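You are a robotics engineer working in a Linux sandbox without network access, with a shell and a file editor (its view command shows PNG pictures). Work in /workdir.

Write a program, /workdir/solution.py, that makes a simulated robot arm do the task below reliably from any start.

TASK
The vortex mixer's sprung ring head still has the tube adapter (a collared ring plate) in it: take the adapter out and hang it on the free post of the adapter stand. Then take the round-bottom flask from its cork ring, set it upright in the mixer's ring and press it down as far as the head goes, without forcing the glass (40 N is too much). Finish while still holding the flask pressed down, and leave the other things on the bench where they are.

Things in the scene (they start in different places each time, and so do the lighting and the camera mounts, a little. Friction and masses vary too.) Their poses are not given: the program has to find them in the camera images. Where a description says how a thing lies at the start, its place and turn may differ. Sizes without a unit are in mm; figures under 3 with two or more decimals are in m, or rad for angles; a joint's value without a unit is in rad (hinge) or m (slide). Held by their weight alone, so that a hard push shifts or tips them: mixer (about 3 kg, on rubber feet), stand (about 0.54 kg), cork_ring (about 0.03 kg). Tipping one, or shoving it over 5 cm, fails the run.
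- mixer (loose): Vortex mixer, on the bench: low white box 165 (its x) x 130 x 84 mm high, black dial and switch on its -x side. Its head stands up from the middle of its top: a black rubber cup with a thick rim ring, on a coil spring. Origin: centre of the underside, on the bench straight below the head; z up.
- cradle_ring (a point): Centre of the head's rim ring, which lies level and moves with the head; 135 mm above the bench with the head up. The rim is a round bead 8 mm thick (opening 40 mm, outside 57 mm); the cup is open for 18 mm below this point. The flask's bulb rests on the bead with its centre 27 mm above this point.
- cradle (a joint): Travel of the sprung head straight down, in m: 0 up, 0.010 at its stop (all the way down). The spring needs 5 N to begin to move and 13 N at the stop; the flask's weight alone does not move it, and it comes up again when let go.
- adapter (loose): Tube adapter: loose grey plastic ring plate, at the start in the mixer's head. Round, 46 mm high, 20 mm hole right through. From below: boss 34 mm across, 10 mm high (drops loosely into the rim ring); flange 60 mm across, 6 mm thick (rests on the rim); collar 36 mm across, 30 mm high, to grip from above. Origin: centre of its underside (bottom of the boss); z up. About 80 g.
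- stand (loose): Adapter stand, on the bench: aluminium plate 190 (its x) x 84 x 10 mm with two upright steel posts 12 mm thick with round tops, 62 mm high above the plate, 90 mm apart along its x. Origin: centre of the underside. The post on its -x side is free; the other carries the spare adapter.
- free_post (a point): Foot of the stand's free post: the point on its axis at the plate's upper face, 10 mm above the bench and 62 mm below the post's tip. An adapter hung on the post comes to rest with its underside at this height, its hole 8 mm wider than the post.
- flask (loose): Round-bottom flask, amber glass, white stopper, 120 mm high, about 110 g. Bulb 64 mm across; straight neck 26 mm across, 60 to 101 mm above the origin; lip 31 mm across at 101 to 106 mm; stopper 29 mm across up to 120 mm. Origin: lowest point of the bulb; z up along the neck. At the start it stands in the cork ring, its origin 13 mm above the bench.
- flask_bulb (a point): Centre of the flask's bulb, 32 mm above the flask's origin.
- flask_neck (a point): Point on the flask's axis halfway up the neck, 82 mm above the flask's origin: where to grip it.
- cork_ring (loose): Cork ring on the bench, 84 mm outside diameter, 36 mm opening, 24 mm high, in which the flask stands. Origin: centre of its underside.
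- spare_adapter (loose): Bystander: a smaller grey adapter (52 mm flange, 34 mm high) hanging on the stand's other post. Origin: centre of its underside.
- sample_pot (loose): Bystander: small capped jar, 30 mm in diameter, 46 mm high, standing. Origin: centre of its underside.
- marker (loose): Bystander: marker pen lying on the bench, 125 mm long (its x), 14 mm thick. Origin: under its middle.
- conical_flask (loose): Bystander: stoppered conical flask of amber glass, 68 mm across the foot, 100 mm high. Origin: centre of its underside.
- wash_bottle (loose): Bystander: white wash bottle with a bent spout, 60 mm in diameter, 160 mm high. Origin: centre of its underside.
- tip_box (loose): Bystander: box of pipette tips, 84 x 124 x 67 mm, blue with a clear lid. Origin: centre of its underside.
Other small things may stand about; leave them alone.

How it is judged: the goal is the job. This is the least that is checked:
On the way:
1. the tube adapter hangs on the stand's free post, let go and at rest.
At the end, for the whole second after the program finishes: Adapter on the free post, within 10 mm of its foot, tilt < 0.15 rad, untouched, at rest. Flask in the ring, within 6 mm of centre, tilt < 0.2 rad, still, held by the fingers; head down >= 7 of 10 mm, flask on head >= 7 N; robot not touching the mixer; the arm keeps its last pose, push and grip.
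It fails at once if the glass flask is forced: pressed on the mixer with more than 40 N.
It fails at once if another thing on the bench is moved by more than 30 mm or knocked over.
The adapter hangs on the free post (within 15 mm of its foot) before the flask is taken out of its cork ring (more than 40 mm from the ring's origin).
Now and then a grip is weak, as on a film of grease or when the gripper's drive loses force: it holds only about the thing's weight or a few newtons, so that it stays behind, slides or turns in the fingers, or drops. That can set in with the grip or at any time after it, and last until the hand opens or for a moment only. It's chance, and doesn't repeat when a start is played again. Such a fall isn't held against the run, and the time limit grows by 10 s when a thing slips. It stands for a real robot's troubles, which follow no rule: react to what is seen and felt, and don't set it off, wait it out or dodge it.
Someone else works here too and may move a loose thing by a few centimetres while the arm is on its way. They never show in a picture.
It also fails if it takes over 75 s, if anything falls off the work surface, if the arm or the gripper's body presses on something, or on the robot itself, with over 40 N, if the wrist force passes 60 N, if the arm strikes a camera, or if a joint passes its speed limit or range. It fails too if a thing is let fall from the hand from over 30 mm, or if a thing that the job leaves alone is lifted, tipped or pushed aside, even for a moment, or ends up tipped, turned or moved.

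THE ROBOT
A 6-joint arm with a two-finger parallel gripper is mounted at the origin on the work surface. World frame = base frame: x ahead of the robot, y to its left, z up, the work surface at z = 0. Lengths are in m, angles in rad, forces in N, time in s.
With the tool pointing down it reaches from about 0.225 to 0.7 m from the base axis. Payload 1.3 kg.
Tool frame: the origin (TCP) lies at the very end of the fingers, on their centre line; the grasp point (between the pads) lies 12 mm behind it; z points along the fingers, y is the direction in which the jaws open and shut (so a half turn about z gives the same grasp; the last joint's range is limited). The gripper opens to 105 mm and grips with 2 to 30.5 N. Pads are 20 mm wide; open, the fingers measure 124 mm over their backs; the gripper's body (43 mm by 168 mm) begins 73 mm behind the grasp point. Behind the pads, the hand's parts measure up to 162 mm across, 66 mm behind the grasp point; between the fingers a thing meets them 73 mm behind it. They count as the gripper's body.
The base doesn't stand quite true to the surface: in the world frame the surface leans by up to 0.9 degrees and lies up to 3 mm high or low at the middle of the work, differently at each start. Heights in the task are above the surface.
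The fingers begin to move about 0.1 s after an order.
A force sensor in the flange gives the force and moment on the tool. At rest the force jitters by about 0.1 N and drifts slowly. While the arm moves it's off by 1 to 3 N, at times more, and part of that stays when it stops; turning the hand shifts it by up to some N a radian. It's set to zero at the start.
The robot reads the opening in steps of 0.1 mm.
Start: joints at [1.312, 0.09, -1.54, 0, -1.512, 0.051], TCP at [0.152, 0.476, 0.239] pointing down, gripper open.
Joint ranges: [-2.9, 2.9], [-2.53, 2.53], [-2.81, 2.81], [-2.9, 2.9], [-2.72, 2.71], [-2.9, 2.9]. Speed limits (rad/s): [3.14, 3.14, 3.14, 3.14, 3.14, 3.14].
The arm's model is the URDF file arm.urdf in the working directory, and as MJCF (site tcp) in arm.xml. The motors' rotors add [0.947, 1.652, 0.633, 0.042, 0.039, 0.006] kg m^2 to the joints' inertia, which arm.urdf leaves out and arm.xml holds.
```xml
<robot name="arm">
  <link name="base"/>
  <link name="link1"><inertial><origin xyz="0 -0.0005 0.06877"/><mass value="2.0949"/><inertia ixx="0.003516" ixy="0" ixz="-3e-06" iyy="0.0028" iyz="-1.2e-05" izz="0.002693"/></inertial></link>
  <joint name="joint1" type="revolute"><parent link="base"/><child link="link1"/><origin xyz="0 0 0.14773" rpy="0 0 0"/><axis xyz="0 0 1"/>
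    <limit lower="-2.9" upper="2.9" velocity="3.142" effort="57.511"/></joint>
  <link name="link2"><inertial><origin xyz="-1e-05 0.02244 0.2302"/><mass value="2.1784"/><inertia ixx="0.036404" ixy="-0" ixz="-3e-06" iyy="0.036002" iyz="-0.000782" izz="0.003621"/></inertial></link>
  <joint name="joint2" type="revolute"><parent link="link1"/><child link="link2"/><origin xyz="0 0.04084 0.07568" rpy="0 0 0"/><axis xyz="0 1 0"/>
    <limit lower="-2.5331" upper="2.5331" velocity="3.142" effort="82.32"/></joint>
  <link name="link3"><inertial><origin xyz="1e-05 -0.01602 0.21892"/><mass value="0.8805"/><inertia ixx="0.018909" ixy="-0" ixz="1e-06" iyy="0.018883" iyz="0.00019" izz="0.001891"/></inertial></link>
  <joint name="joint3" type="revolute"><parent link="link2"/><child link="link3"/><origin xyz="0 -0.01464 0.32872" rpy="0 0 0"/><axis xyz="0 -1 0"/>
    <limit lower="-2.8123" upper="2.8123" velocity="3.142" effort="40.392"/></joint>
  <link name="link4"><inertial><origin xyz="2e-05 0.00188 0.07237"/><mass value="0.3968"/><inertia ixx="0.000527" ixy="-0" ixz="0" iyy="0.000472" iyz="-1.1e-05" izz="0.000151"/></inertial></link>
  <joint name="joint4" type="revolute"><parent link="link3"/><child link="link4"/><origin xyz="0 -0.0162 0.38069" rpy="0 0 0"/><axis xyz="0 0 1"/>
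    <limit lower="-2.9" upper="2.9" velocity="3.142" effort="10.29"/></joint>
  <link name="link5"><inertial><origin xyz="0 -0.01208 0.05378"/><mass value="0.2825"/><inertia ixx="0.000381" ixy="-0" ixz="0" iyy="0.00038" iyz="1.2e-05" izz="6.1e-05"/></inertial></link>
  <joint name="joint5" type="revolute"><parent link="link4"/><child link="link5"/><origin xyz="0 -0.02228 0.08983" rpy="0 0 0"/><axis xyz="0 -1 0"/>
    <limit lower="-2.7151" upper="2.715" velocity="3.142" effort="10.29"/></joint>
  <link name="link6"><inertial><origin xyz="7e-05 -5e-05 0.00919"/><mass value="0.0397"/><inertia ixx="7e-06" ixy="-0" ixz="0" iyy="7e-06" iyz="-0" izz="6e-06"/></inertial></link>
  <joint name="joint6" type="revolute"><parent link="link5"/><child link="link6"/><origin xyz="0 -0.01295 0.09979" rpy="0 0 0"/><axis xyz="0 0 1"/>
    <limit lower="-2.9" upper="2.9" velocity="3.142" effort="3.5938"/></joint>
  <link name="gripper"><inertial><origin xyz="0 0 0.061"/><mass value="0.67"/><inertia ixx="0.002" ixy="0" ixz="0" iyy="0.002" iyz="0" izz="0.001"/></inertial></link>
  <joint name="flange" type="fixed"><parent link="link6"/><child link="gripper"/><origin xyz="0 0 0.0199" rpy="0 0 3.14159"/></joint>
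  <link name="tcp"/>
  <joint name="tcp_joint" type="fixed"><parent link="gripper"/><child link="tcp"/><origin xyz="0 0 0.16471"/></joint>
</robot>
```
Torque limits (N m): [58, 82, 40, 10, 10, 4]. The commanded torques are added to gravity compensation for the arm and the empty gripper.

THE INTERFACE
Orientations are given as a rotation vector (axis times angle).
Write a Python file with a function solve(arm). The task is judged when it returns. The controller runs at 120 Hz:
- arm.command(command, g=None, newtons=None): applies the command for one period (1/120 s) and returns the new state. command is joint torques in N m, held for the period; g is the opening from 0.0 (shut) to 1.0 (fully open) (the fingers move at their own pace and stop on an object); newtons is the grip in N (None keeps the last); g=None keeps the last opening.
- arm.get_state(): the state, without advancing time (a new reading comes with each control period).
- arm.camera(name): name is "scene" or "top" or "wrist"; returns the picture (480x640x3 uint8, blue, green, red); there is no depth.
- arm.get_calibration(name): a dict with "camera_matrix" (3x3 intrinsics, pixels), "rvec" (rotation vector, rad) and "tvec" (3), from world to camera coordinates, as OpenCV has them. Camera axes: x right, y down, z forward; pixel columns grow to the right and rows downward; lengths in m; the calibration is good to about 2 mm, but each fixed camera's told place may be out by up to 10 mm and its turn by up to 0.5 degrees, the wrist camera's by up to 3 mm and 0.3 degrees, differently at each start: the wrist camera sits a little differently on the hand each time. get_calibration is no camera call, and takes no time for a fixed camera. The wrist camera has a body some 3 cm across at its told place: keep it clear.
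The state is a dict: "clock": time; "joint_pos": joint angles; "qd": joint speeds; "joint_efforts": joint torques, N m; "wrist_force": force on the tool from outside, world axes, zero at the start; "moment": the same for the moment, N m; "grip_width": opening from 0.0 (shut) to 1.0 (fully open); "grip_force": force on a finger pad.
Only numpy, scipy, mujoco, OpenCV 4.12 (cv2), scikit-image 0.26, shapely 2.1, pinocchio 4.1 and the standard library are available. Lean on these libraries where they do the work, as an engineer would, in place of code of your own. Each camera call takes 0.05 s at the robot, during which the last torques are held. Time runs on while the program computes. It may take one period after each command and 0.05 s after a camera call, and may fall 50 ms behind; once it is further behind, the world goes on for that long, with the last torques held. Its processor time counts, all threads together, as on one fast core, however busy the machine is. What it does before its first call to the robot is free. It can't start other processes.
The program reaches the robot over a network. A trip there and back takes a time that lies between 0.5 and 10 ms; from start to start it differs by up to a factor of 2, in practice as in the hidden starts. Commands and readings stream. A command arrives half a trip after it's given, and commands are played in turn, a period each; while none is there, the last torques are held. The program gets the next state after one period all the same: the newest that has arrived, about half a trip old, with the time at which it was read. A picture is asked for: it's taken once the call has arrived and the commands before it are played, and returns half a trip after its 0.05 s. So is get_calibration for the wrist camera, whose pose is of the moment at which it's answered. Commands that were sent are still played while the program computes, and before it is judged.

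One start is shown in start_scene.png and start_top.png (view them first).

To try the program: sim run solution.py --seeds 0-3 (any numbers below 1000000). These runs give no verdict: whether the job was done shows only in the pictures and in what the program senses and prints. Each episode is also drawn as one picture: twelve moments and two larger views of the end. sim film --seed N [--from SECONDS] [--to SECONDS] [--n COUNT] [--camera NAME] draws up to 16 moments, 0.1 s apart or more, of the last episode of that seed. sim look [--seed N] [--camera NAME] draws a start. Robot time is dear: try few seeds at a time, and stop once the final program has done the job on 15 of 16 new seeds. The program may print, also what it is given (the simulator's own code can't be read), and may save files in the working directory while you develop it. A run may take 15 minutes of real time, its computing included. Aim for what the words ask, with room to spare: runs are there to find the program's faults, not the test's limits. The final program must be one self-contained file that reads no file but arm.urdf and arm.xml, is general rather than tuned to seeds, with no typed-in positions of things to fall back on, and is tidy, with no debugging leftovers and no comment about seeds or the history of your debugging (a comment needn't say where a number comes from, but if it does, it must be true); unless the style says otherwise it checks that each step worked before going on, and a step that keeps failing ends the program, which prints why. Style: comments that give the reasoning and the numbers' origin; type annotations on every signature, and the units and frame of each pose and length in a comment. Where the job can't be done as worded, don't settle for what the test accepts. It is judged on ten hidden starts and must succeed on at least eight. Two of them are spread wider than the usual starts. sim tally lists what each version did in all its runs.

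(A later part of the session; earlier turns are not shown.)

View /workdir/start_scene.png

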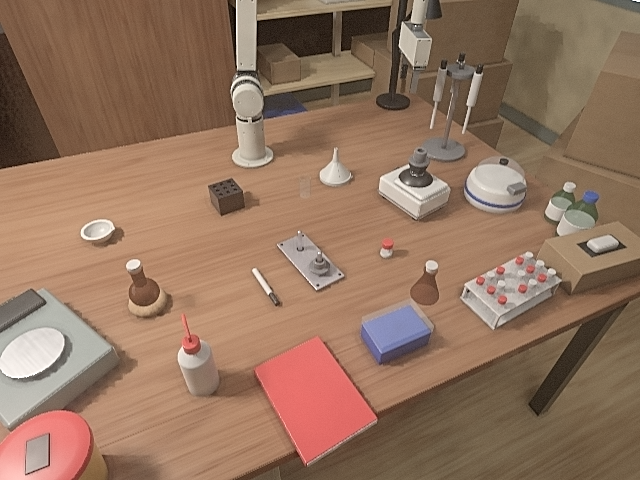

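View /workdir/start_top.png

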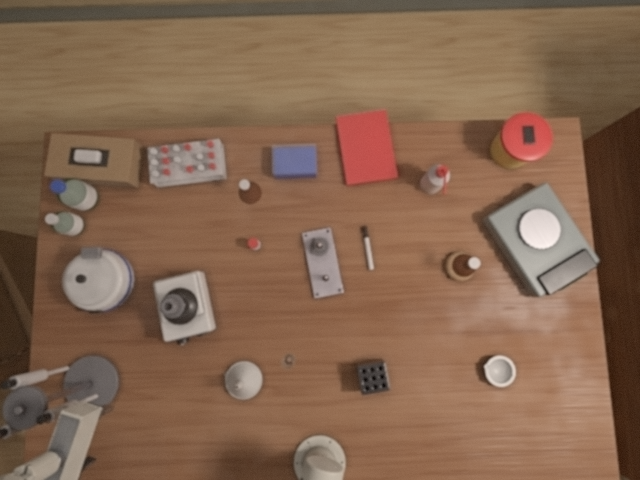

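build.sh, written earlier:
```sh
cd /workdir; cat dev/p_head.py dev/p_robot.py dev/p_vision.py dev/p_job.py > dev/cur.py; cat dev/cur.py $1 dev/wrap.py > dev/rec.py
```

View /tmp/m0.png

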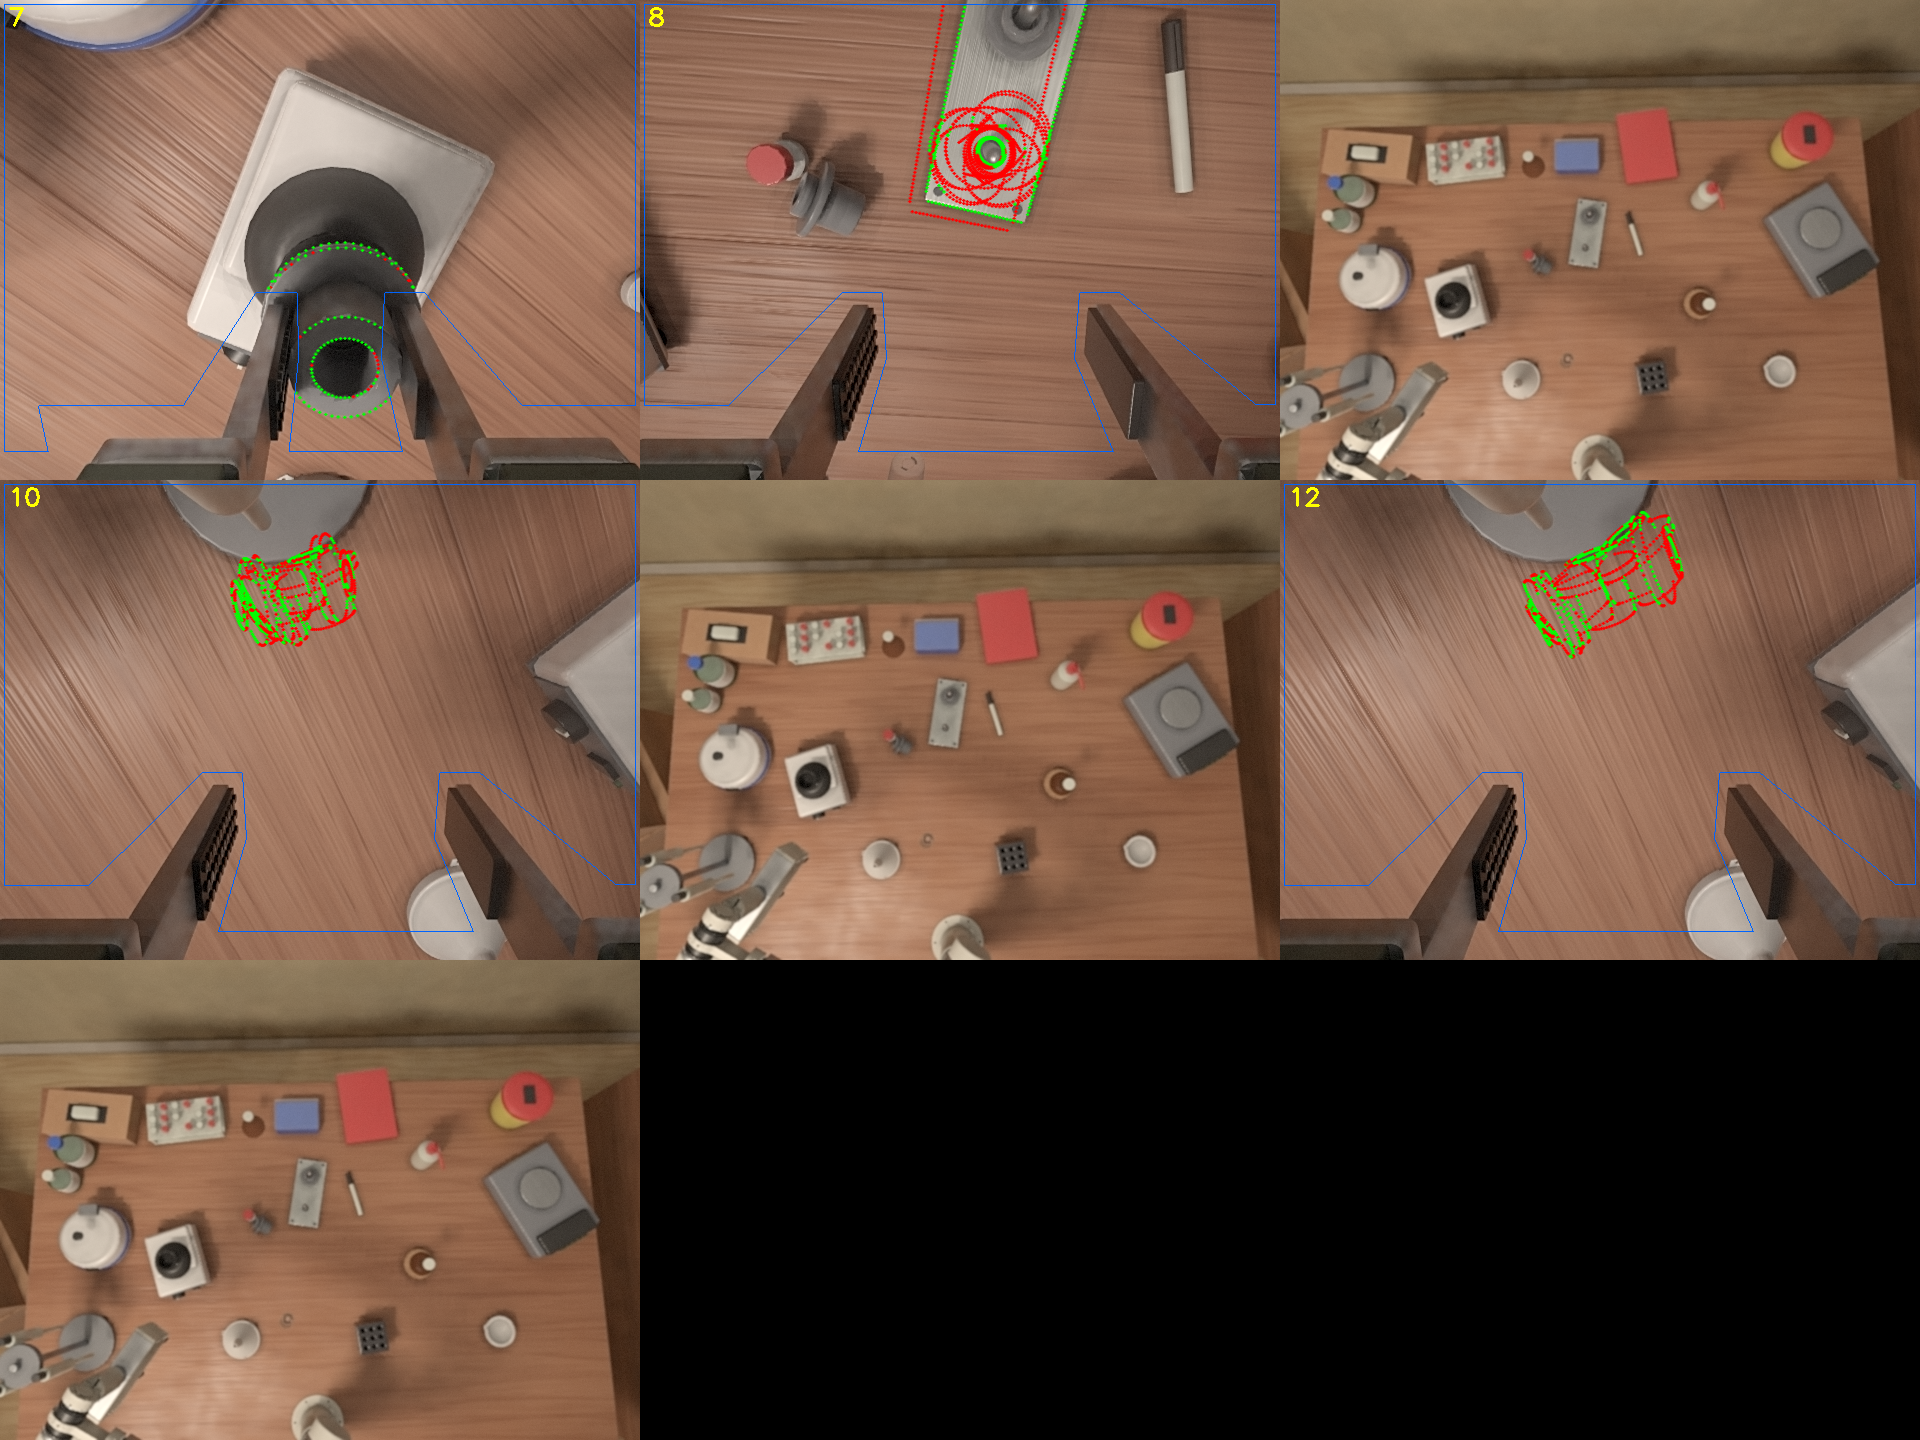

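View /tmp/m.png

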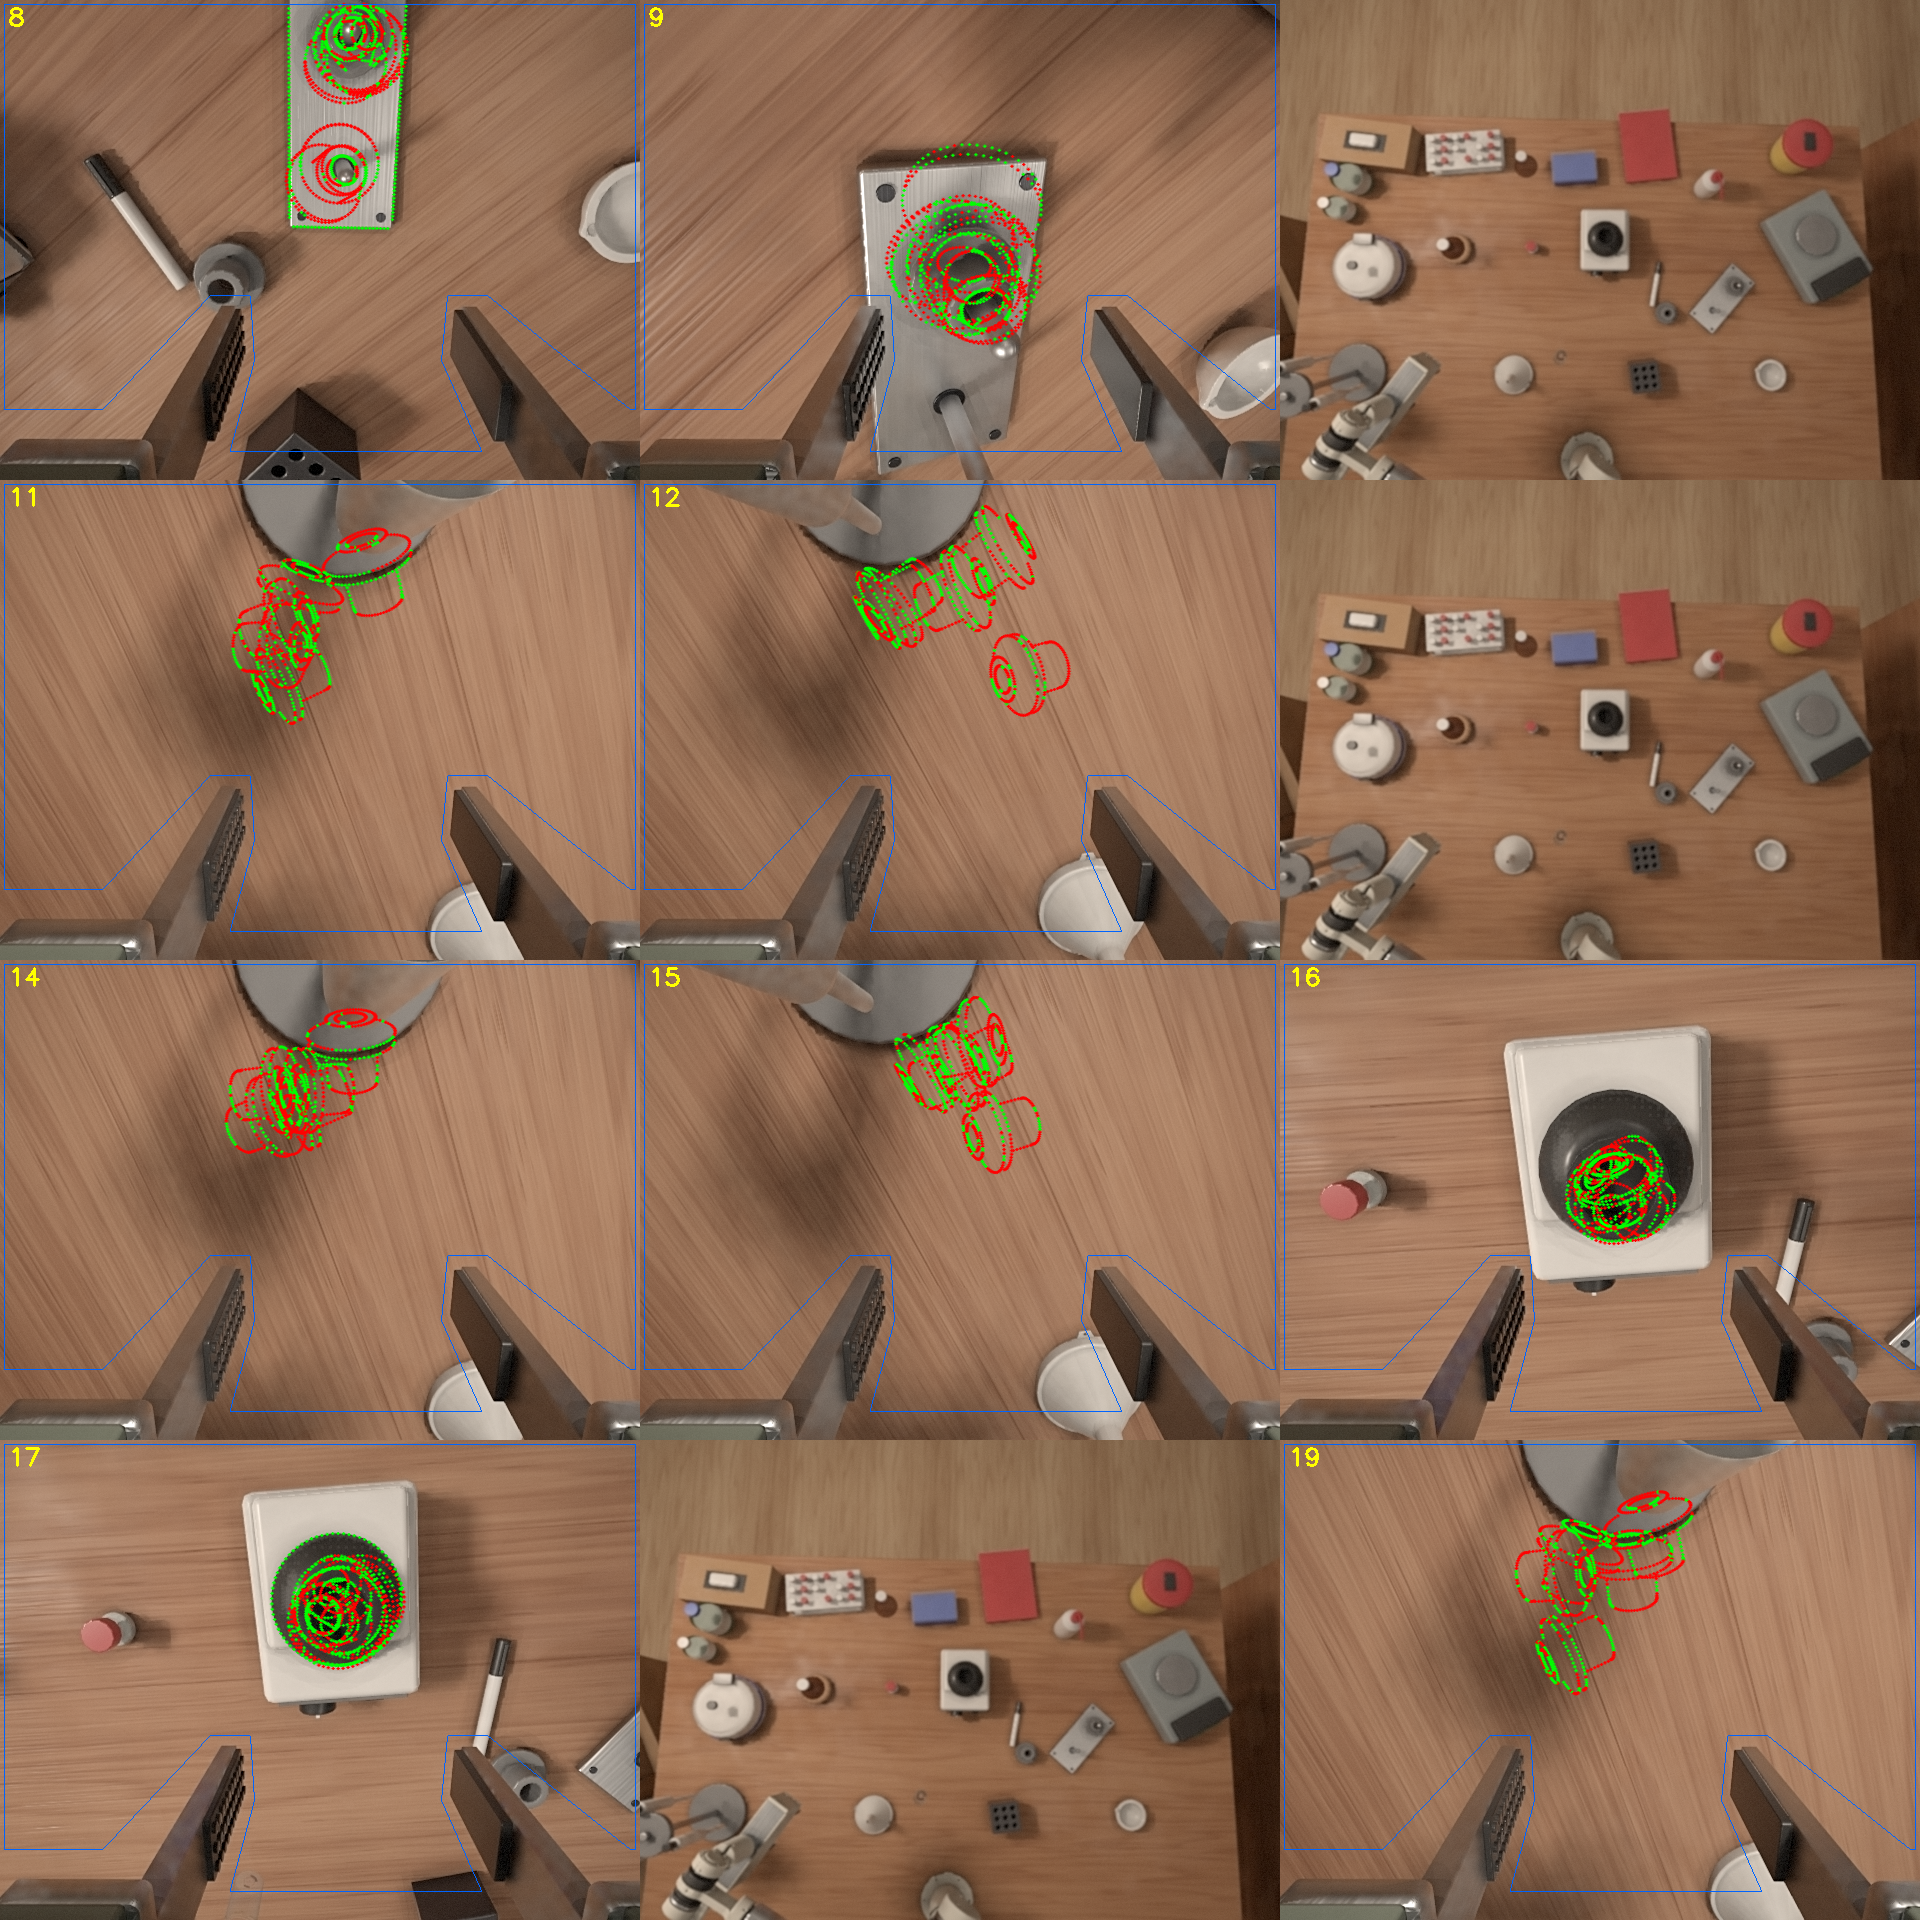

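```bash
cd /workdir; PYTHONPATH=dev python - <<'E'
from ed import *
sub(V,'''    profile: Sequence[tuple[float, float]] = ()    # (z, radius) in m, for what it hides
''','''    profile: Sequence[tuple[float, float]] = ()    # (z, radius) in m, for what it hides
    pale: tuple[float, float] | None = None        # (z, radius) in m of a ring in a grey or white part
''')
between(V,"ADAPTER = Shape","\n\n# ----",'''ADAPTER = Shape(adapter_edges, 0.62, pale=(0.033, 0.014),
                profile=[(0.0, 0.017), (0.0099, 0.017), (0.01, 0.03), (0.016, 0.03),
                         (0.0161, 0.018), (ADAPTER_HEIGHT, 0.018)])
FLASK = Shape(flask_edges, 0.62, pale=(0.117, 0.007),
              profile=[*((BULB_RADIUS * (1 - np.cos(a)), BULB_RADIUS * np.sin(a))
                         for a in np.linspace(0.0, 2.72, 14)),
                       (0.1, 0.013), (0.101, 0.0155), (0.106, 0.0155), (FLASK_HEIGHT, 0.0145)])
''')
sub(V,'''        self.clear = np.zeros(''','''        # The middle rows show mostly bench in both cameras, and neither floor nor gripper.
        self.bench = np.s_[120:400:4, 40:600:4]
        self.wood_warmth = float(np.median(self.warmth[self.bench]))
        self.clear = np.zeros(''')
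between(V,"        light, warmth = view.light","        self.dark =",'''        warmth = view.warmth
        hue = (view.light - view.log[..., 0]) / np.maximum(warmth, 0.1)
        hue -= np.median(hue[view.bench])
        light = view.light - np.median(view.light[view.bench])
        self.grey = np.clip((0.75 - warmth / view.wood_warmth) / 0.3, 0, 1) * (warmth > -0.15)
''')
sub(V,"np.clip((hue - wood_hue) / 0.12, -1, 1) * (1 - self.grey)   #","np.clip(hue / 0.12, -1, 1) * (1 - self.grey)      #")
sub(V,'''        self.cork =''','''        self.mid_grey = self.grey * np.clip(light / 0.2 + 4.0, 0, 1)      # not black
        self.cork =''')
sub(V,'''    def is_clear(''','''    def sample(self, layer: Array, points: Array) -> Array:
        """Values of a picture layer where the world points (m) appear."""
        return map_coordinates(layer, self.project(points).T[::-1], order=1, mode="nearest")

    def is_clear(''')
sub(V,'''            pixels = self.view.project(stand.to_parent(points))
            return map_coordinates(self.view.light, pixels.T[::-1], order=1, mode="nearest")
''','''            return self.view.sample(self.view.light, stand.to_parent(points))
''')
sub(V,'''    return Fit(pose, mount, int(close.sum())''','''    # Wood grain and look-alikes can supply edges too, but not the right colour and height.
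    if shape.pale:
        warmth = views[-1].sample(views[-1].warmth, pose.to_parent(circle(*shape.pale, NEUTRAL).points))
        close &= np.median(warmth) < 0.7 * views[-1].wood_warmth
    close &= abs(pose.p[2] - guess.p[2]) < 0.016
    return Fit(pose, mount, int(close.sum())''')
between(V,"    def newcomers","    def facing_spare",'''    def newcomers(self, before: View, colour: Array, zone: Array) -> Iterator[Array]:
        """World points (m) on the bench, likeliest first, where a patch of `colour` has
        appeared since the picture `before`, within the cells marked in `zone`."""
        change = np.clip(np.abs(self.view.log - before.log).max(axis=2) / 0.1 - 0.7, 0, 1)
        score = self.ring_mean(self.at(change * colour, 0.03), 0.0, 0.028) * zone
        for _ in range(3):
            point, cell = self.best(score, 0.0)
            if score[cell] < 0.25:
                return
            score[np.hypot(self.x - point[0], self.y - point[1]) < 0.06] = 0.0
            yield point

''')
between(J,"        # The start is close","    def run(",'''        # The start is close to the tall things at the bench's end. Turned a little away from
        # them and drawn in, the arm is clear of those and leaves the top camera a free view.
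        aside = bearing(self.robot.goal.p) - 0.2
        self.parked = hand_down(at_height(0.36 * heading(aside), 0.28), aside)
        self.held: Item | None = None
        self.in_hand = upright(np.zeros(3))
        self.robot.move(self.parked)
        self.first = self.overview = self.top_plan()
        self.mixer = self.first.find_mixer()
        self.stand = self.first.facing_spare(self.first.find_plate(np.arange(24) * np.pi / 24))
        self.cork = self.first.find_flask()      # the flask's pose in its cork ring
        self.last_seen = {TUBE_ADAPTER: self.mixer.p, ROUND_FLASK: self.cork.p}

''')
sub(J,'''        if level_distance(self.robot.goal.p, self.parked.p) < 0.2:
            self.robot.move(self.parked)
''','')
between(J,"    def measure_loose(","    @property\n    def post",'''    def measure_loose(self, view: View, item: Item, guess: Pose, span: float = 0.06) -> Pose:
        """World pose of a thing at `guess`, or leaning, or up to `span` (m) away from there."""
        found = fit([view], item.shape, guess, LOOSE_DOUBT)
        if found.support < item.shape.trust + 0.1:
            if guess.tilt < 1.0:
                guesses = [guess, *item.leaning(guess, (0.25, 0.55), 8)]
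            else:                            # on its side it rolls round in a circle
                guesses = [guess.swung(turn * UP, guess.along(item.pivot))
                           for turn in np.linspace(-1.5, 1.5, 13)]
            other = search(view, item.shape, guesses, span, LOOSE_DOUBT)
            found = other if other.merit > found.merit + RIVAL_MARGIN else found
        return self.believe(item, found)

    def believe(self, item: Item, found: Fit) -> Pose:
        """The world pose from a fit, if it is a good one and is not of the spare adapter."""
        spare = self.stand.to_parent(POST_FOOT * [-1, 1, 1])
        if found.support < item.shape.trust or level_distance(found.pose.along(0.02), spare) < 0.03:
            raise Setback(f"the {item.name} is not to be seen where it was")
        self.last_seen[item] = found.pose.p
        return found.pose

''')
between(J,"        self.travel(self.parked)","        for place in places:",'''        self.travel(self.parked)
        plan = self.overview = self.top_plan()
        colour = plan.mid_grey if item is TUBE_ADAPTER else np.maximum(plan.amber, plan.white)
        # Beyond the parked hand the search would take the arm among the tall things.
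        zone = np.abs(np.arctan2(plan.y, plan.x)) < bearing(self.parked.p) - 0.1
        for point in plan.newcomers(self.first.view, colour, zone):
            with suppress(Setback):
                return self.find_fallen(item, point)
''')
sub(J,'''    def place(self''','''    def find_fallen(self, item: Item, point: Array) -> Pose:
        """World pose of a thing that has come to rest near `point` (m, world, on the bench)."""
        floors = [(self.mixer.p[2] + self.stand.p[2]) / 4]       # half way to their heights
        if level_distance(point, self.stand.p) < 0.1:
            floors.append(self.post.p[2])
        if level_distance(point, self.mixer.p) < 0.1:
            floors.append(self.mixer.along(DOME_HEIGHT)[2])
        view = self.look_down_on(point)
        guesses = [pose for z in floors for pose in item.fallen(at_height(point, z))]
        return self.believe(item, search(view, item.shape, guesses, 0.045, LOOSE_DOUBT))

    def place(self''')
sub(J,'''            self.cork = self.nearby(view, self.cork.p).find_flask()
        return self.measure_loose(view, item, self.place(item, place))
''','''            self.cork = self.nearby(view, self.cork.p).find_flask()
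        return self.measure_loose(view, item, self.place(item, place), 0.04 if place == "cork" else 0.02)
''')
E
sh dev/build.sh dev/inj.py; cat > /tmp/a.py <<'E'
import sys,pickle,glob,time; sys.path.insert(0,'dev')
from show import *
ims=[]
for fn,i,pt in (('r221289510',8,(.535,.13)),('r221353235',8,(.38,-.2)),('r221353235',17,(.585,-.04)),('r221353235',12,(.2,.52))):
    R=pickle.load(open(f'data/{fn}.pkl','rb')); v=getview(R,i); v.mask_hand(.075)
    t=time.process_time(); r=search(v,ADAPTER,TUBE_ADAPTER.fallen(np.r_[pt,-.003]) if i!=17 else [upright(np.r_[pt,.124]),*TUBE_ADAPTER.leaning(upright(np.r_[pt,.124]),(.25,.55),8)],.045 if i!=17 else .02,LOOSE_DOUBT)
    print(r.support,r.hits,r.pose.p*1e3,r.pose.tilt,time.process_time()-t); im=draw(v,ADAPTER,r.pose); c=v.project(r.pose.p).astype(int); ims.append(cv2.resize(cv2.getRectSubPix(im,(160,160),tuple(c.tolist())),None,fx=3,fy=3,interpolation=cv2.INTER_CUBIC))
sheet(ims,w=4)
# pale ratios
for s,sh in (('ADAPTER',ADAPTER),('FLASK',FLASK)):
  out=[]
  for fn in glob.glob('data/r22[01][0679]*.pkl'):
    R=pickle.load(open(fn,'rb'))
    for f in R['fits']:
        if f['shape']==s and f['support']>.79:
            v=getview(R,f['v'][-1]); p=Pose(*f['pose']); out.append(np.median(v.sample(v.warmth,p.to_parent(circle(*sh.pale,NEUTRAL).points)))/v.wood_warmth)
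  print(s,np.sort(out)[-8:]*100,np.median(out))
E
OMP_NUM_THREADS=1 python /tmp/a.py
```

View /tmp/m.png

```text
0.8280254777070064 130 [479.1 140.5  22.4] 1.9283339536013777 0.49907233699999987
0.948051948051948 146 [ 388.2 -210.2   -7.2] 0.01641266623734684 0.4821662339999999
0.6142131979695431 121 [585.2 -52.4 130.5] 0.5493247010921044 0.47242756600000013
0.4439461883408072 99 [201.9 542.9  27.9] 1.8236597192608046 0.5322974560000002
ADAPTER [35.  35.7 40.8 45.  46.6 48.1 54.6 73.3] 0.20756553
FLASK [33.4 33.4 33.5 34.  34.4 34.7 35.  36. ] 0.23901485
```

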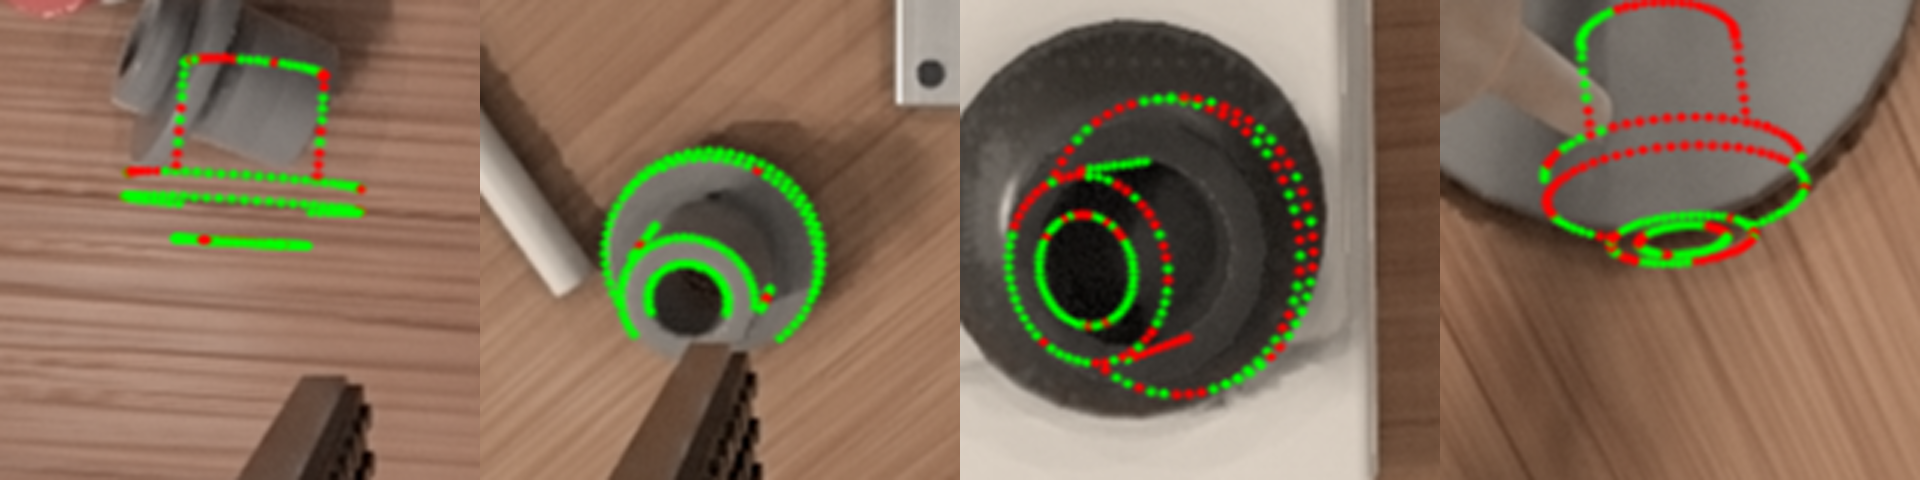

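```bash
cd /workdir; PYTHONPATH=dev python - <<'E'
from ed import *
sub(V,'''    pale: tuple[float, float] | None = None        # (z, radius) in m of a ring in a grey or white part
''','')
sub(V,"0.62, pale=(0.033, 0.014),","0.64,"); sub(V,"0.62, pale=(0.117, 0.007),","0.64,")
between(V,"    # Wood grain and look-alikes","    return Fit(pose",'''    close &= abs(pose.p[2] - guess.p[2]) < 0.016     # m; further off it is a look-alike
''')
sub(V,'''    def strength(self, across: Sequence[Array], along: Sequence[Array]) -> Array:
        """Evidence for this edge, from each layer's gradient across it and along it."""
        return np.max([(slope * sign if sign else np.abs(slope)) - np.abs(stray)
                       for sign, slope, stray in zip(self.contrast, across, along)
                       if sign is not None], axis=0)
''','''    def strength(self, across: Sequence[Array], along: Sequence[Array], pale: Array) -> Array:
        """Evidence for this edge, from each layer's gradient across it and along it. Only
        amber edges count where nothing is `pale`, which rules out the wood's grain."""
        evidence = np.max([(slope * sign if sign else np.abs(slope)) - np.abs(stray)
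                           for sign, slope, stray in zip(self.contrast, across, along)
                           if sign is not None], axis=0)
        return evidence if self.contrast == AMBER else evidence * pale
''')
sub(V,'''        self.clear = np.zeros(''','''        self.pale = cv2.dilate((self.warmth < 0.75 * self.wood_warmth).astype(np.uint8), np.ones((7, 7)))
        self.clear = np.zeros(''')
sub(V,"[s.std(axis=0) for s in slopes])","[s.std(axis=0) for s in slopes],\n                              map_coordinates(view.pale, probes[1].T[::-1], order=0).T)")
sub(V,"[t.imag for t in turned]).sum(axis=0)","[t.imag for t in turned],\n                                   view.pale.take(index)).sum(axis=0)")
sub(V,'''        seen = ~shape.hides(edge.points, eye)
''','''        # One point in 3 pixels at most, or a circle seen edge on would crowd them at its ends.
        run = np.cumsum(np.linalg.norm(np.diff(pixels, axis=0, prepend=pixels[:1]), axis=1))
        seen = (np.diff(run // 3, prepend=-1) > 0) & ~shape.hides(edge.points, eye)
''')
s=open(Rb).read()
s=s.replace("        if self.opening > 0.01:\n            self.last_full = self.tool.p\n","").replace("        self.last_full = self.goal.p       # m, world: TCP when the jaws were last not shut\n","")
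open(Rb,'w').write(s)
sub(J,"        self.last_seen = {TUBE_ADAPTER: self.mixer.p, ROUND_FLASK: self.cork.p}\n",
'''        # Where each thing is expected to be, by the names in `place`; None if it is lost.
        self.expected: dict[Item, str | None] = {TUBE_ADAPTER: "ring", ROUND_FLASK: "cork"}
''')
sub(J,"            self.last_seen[item] = self.robot.last_full\n","            self.expected[item] = None\n")
sub(J,'''            raise Setback(f"the {item.name} is not to be seen where it was")
        self.last_seen[item] = found.pose.p
''','''            self.expected[item] = None
            raise Setback(f"the {item.name} is not to be seen where it was")
''')
sub(J,"        self.last_seen[TUBE_ADAPTER] = self.mixer.p\n","")
sub(J,'''        self.last_seen[self.held] = (self.robot.tool @ self.in_hand).p
''','''        self.expected[self.held] = self.place_near(self.held, (self.robot.tool @ self.in_hand).p, 0.02)
''')
between(J,"    def find(self","    def find_fallen",'''    def find(self, item: Item) -> Pose:
        """World pose of a thing that is not in the hand: in one of its places, or fallen."""
        self.robot.opening_goal = APPROACH_OPENING
        if self.expected[item]:
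            return self.find_in(item, self.expected[item])
        lost_at = self.robot.goal.p
        self.travel(self.parked)
        plan = self.overview = self.top_plan()
        colour = plan.mid_grey if item is TUBE_ADAPTER else np.maximum(plan.amber, plan.white)
        # Beyond the parked hand the search would take the arm among the tall things.
        zone = np.abs(np.arctan2(plan.y, plan.x)) < bearing(self.parked.p) - 0.1
        for point in plan.newcomers(self.first.view, colour, zone):
            # The plan is drawn for things on the bench: one up in the ring shows well aside.
            place = self.place_near(item, point, 0.07)
            with suppress(Setback):
                if place:
                    return self.find_in(item, place)
            with suppress(Setback):
                return self.find_fallen(item, point)
        for place in sorted(item.places, key=lambda name: level_distance(self.place(item, name).p, lost_at)):
            with suppress(Setback):
                return self.find_in(item, place)
        raise Setback(f"the {item.name} is nowhere to be seen")

''')
sub(J,'''    def find_in(self''','''    def place_near(self, item: Item, point: Array, radius: float) -> str | None:
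        """Name of the thing's place within `radius` (m) of the world point `point`, if any."""
        return next((name for name in item.places
                     if level_distance(self.place(item, name).p, point) < radius), None)

    def find_in(self''')
sub(J,"    height: float\n","    places: tuple[str, str]  # where it may stand: see Job.place\n    height: float\n")
sub(J,'Item("adapter", ADAPTER, ','Item("adapter", ADAPTER, ("ring", "post"), '); sub(J,'Item("flask", FLASK, ','Item("flask", FLASK, ("cork", "ring"), ')
E
sh dev/build.sh dev/inj.py; sed -i '/^# pale/,$d; s/(.535,.13)/(.51,.135)/' /tmp/a.py; OMP_NUM_THREADS=1 python /tmp/a.py; sed -i 's/; r1=steady_fit(v,sh,g,D)/; r1=r0/; s/range(4)/range(2)/' dev/ev.py; OMP_NUM_THREADS=1 python dev/ev.py data/r2207*.pkl data/r2209*.pkl | awk '/old/{k=$2" "$1; a[k]=a[k]" "$6"/"$NF} END{for(k in a) print k,a[k]}' | sort -k1,1 -k2,2n
```

View /tmp/m.png

```text
0.851063829787234 120 [532.8 165.1  25.2] 1.9296973113672158 0.597056724
0.9224806201550387 119 [ 388.4 -210.3   -7. ] 0.016842263153625907 0.46513146000000005
0.5966850828729282 108 [577.9 -40.8 125.3] 0.31746454269070273 0.537229902
0.33986928104575165 52 [210.8 542.7  29.2] 1.80332836022154 0.6069237559999996
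ADAPTER 4  0.86/46 0.80/29 0.96/36 0.98/39 0.85/27 0.96/48 0.78/27
ADAPTER 5  0.82/24 0.82/33 0.84/48 0.84/44 0.79/40 0.84/41 0.86/30
ADAPTER 6  0.86/47 0.79/28 0.88/27 0.90/25 0.84/51 0.90/52 0.82/49
ADAPTER 7  0.89/51 0.82/18 0.87/59 0.91/47 0.89/44 0.87/40 0.87/27
ADAPTER 8  0.90/20 0.94/29 0.90/22 0.90/27 0.88/49 0.97/25 0.95/23
ADAPTER 9  0.88/29 0.92/30 0.86/41 0.85/28 0.87/43 0.86/43 0.94/41
ADAPTER 10  0.75/23 0.83/26 0.84/21 0.83/35 0.81/38 0.80/33 0.82/37
ADAPTER 11  0.79/20 0.82/19 0.81/32 0.83/53 0.81/33 0.81/24 0.82/43
FLASK 12  0.91/20 0.97/12 0.91/25 0.96/28 0.99/18 1.00/67 0.96/13
FLASK 13  0.97/21 0.99/26 0.96/33 0.98/28 0.99/28 0.99/27 0.98/21
FLASK 14  0.97/33 0.86/16 0.93/26 0.83/32 0.92/24 0.92/16 0.91/22
FLASK 15  0.95/13 0.86/24 0.98/20 0.91/28 0.97/22 0.91/20 0.86/25
FLASK 16  0.95/21 0.83/19 0.96/20 0.95/14 0.92/20 0.93/23 0.93/26
FLASK 17  0.93/27 0.83/20 0.96/19 0.86/24 0.92/31 0.96/22 0.89/19
FLASK 18  0.93/30 0.86/20 0.90/22 0.93/31 0.92/19 0.95/20 0.91/14
FLASK 19  0.88/22
FLASK 20  0.93/27
FLASK 21  0.91/26
```

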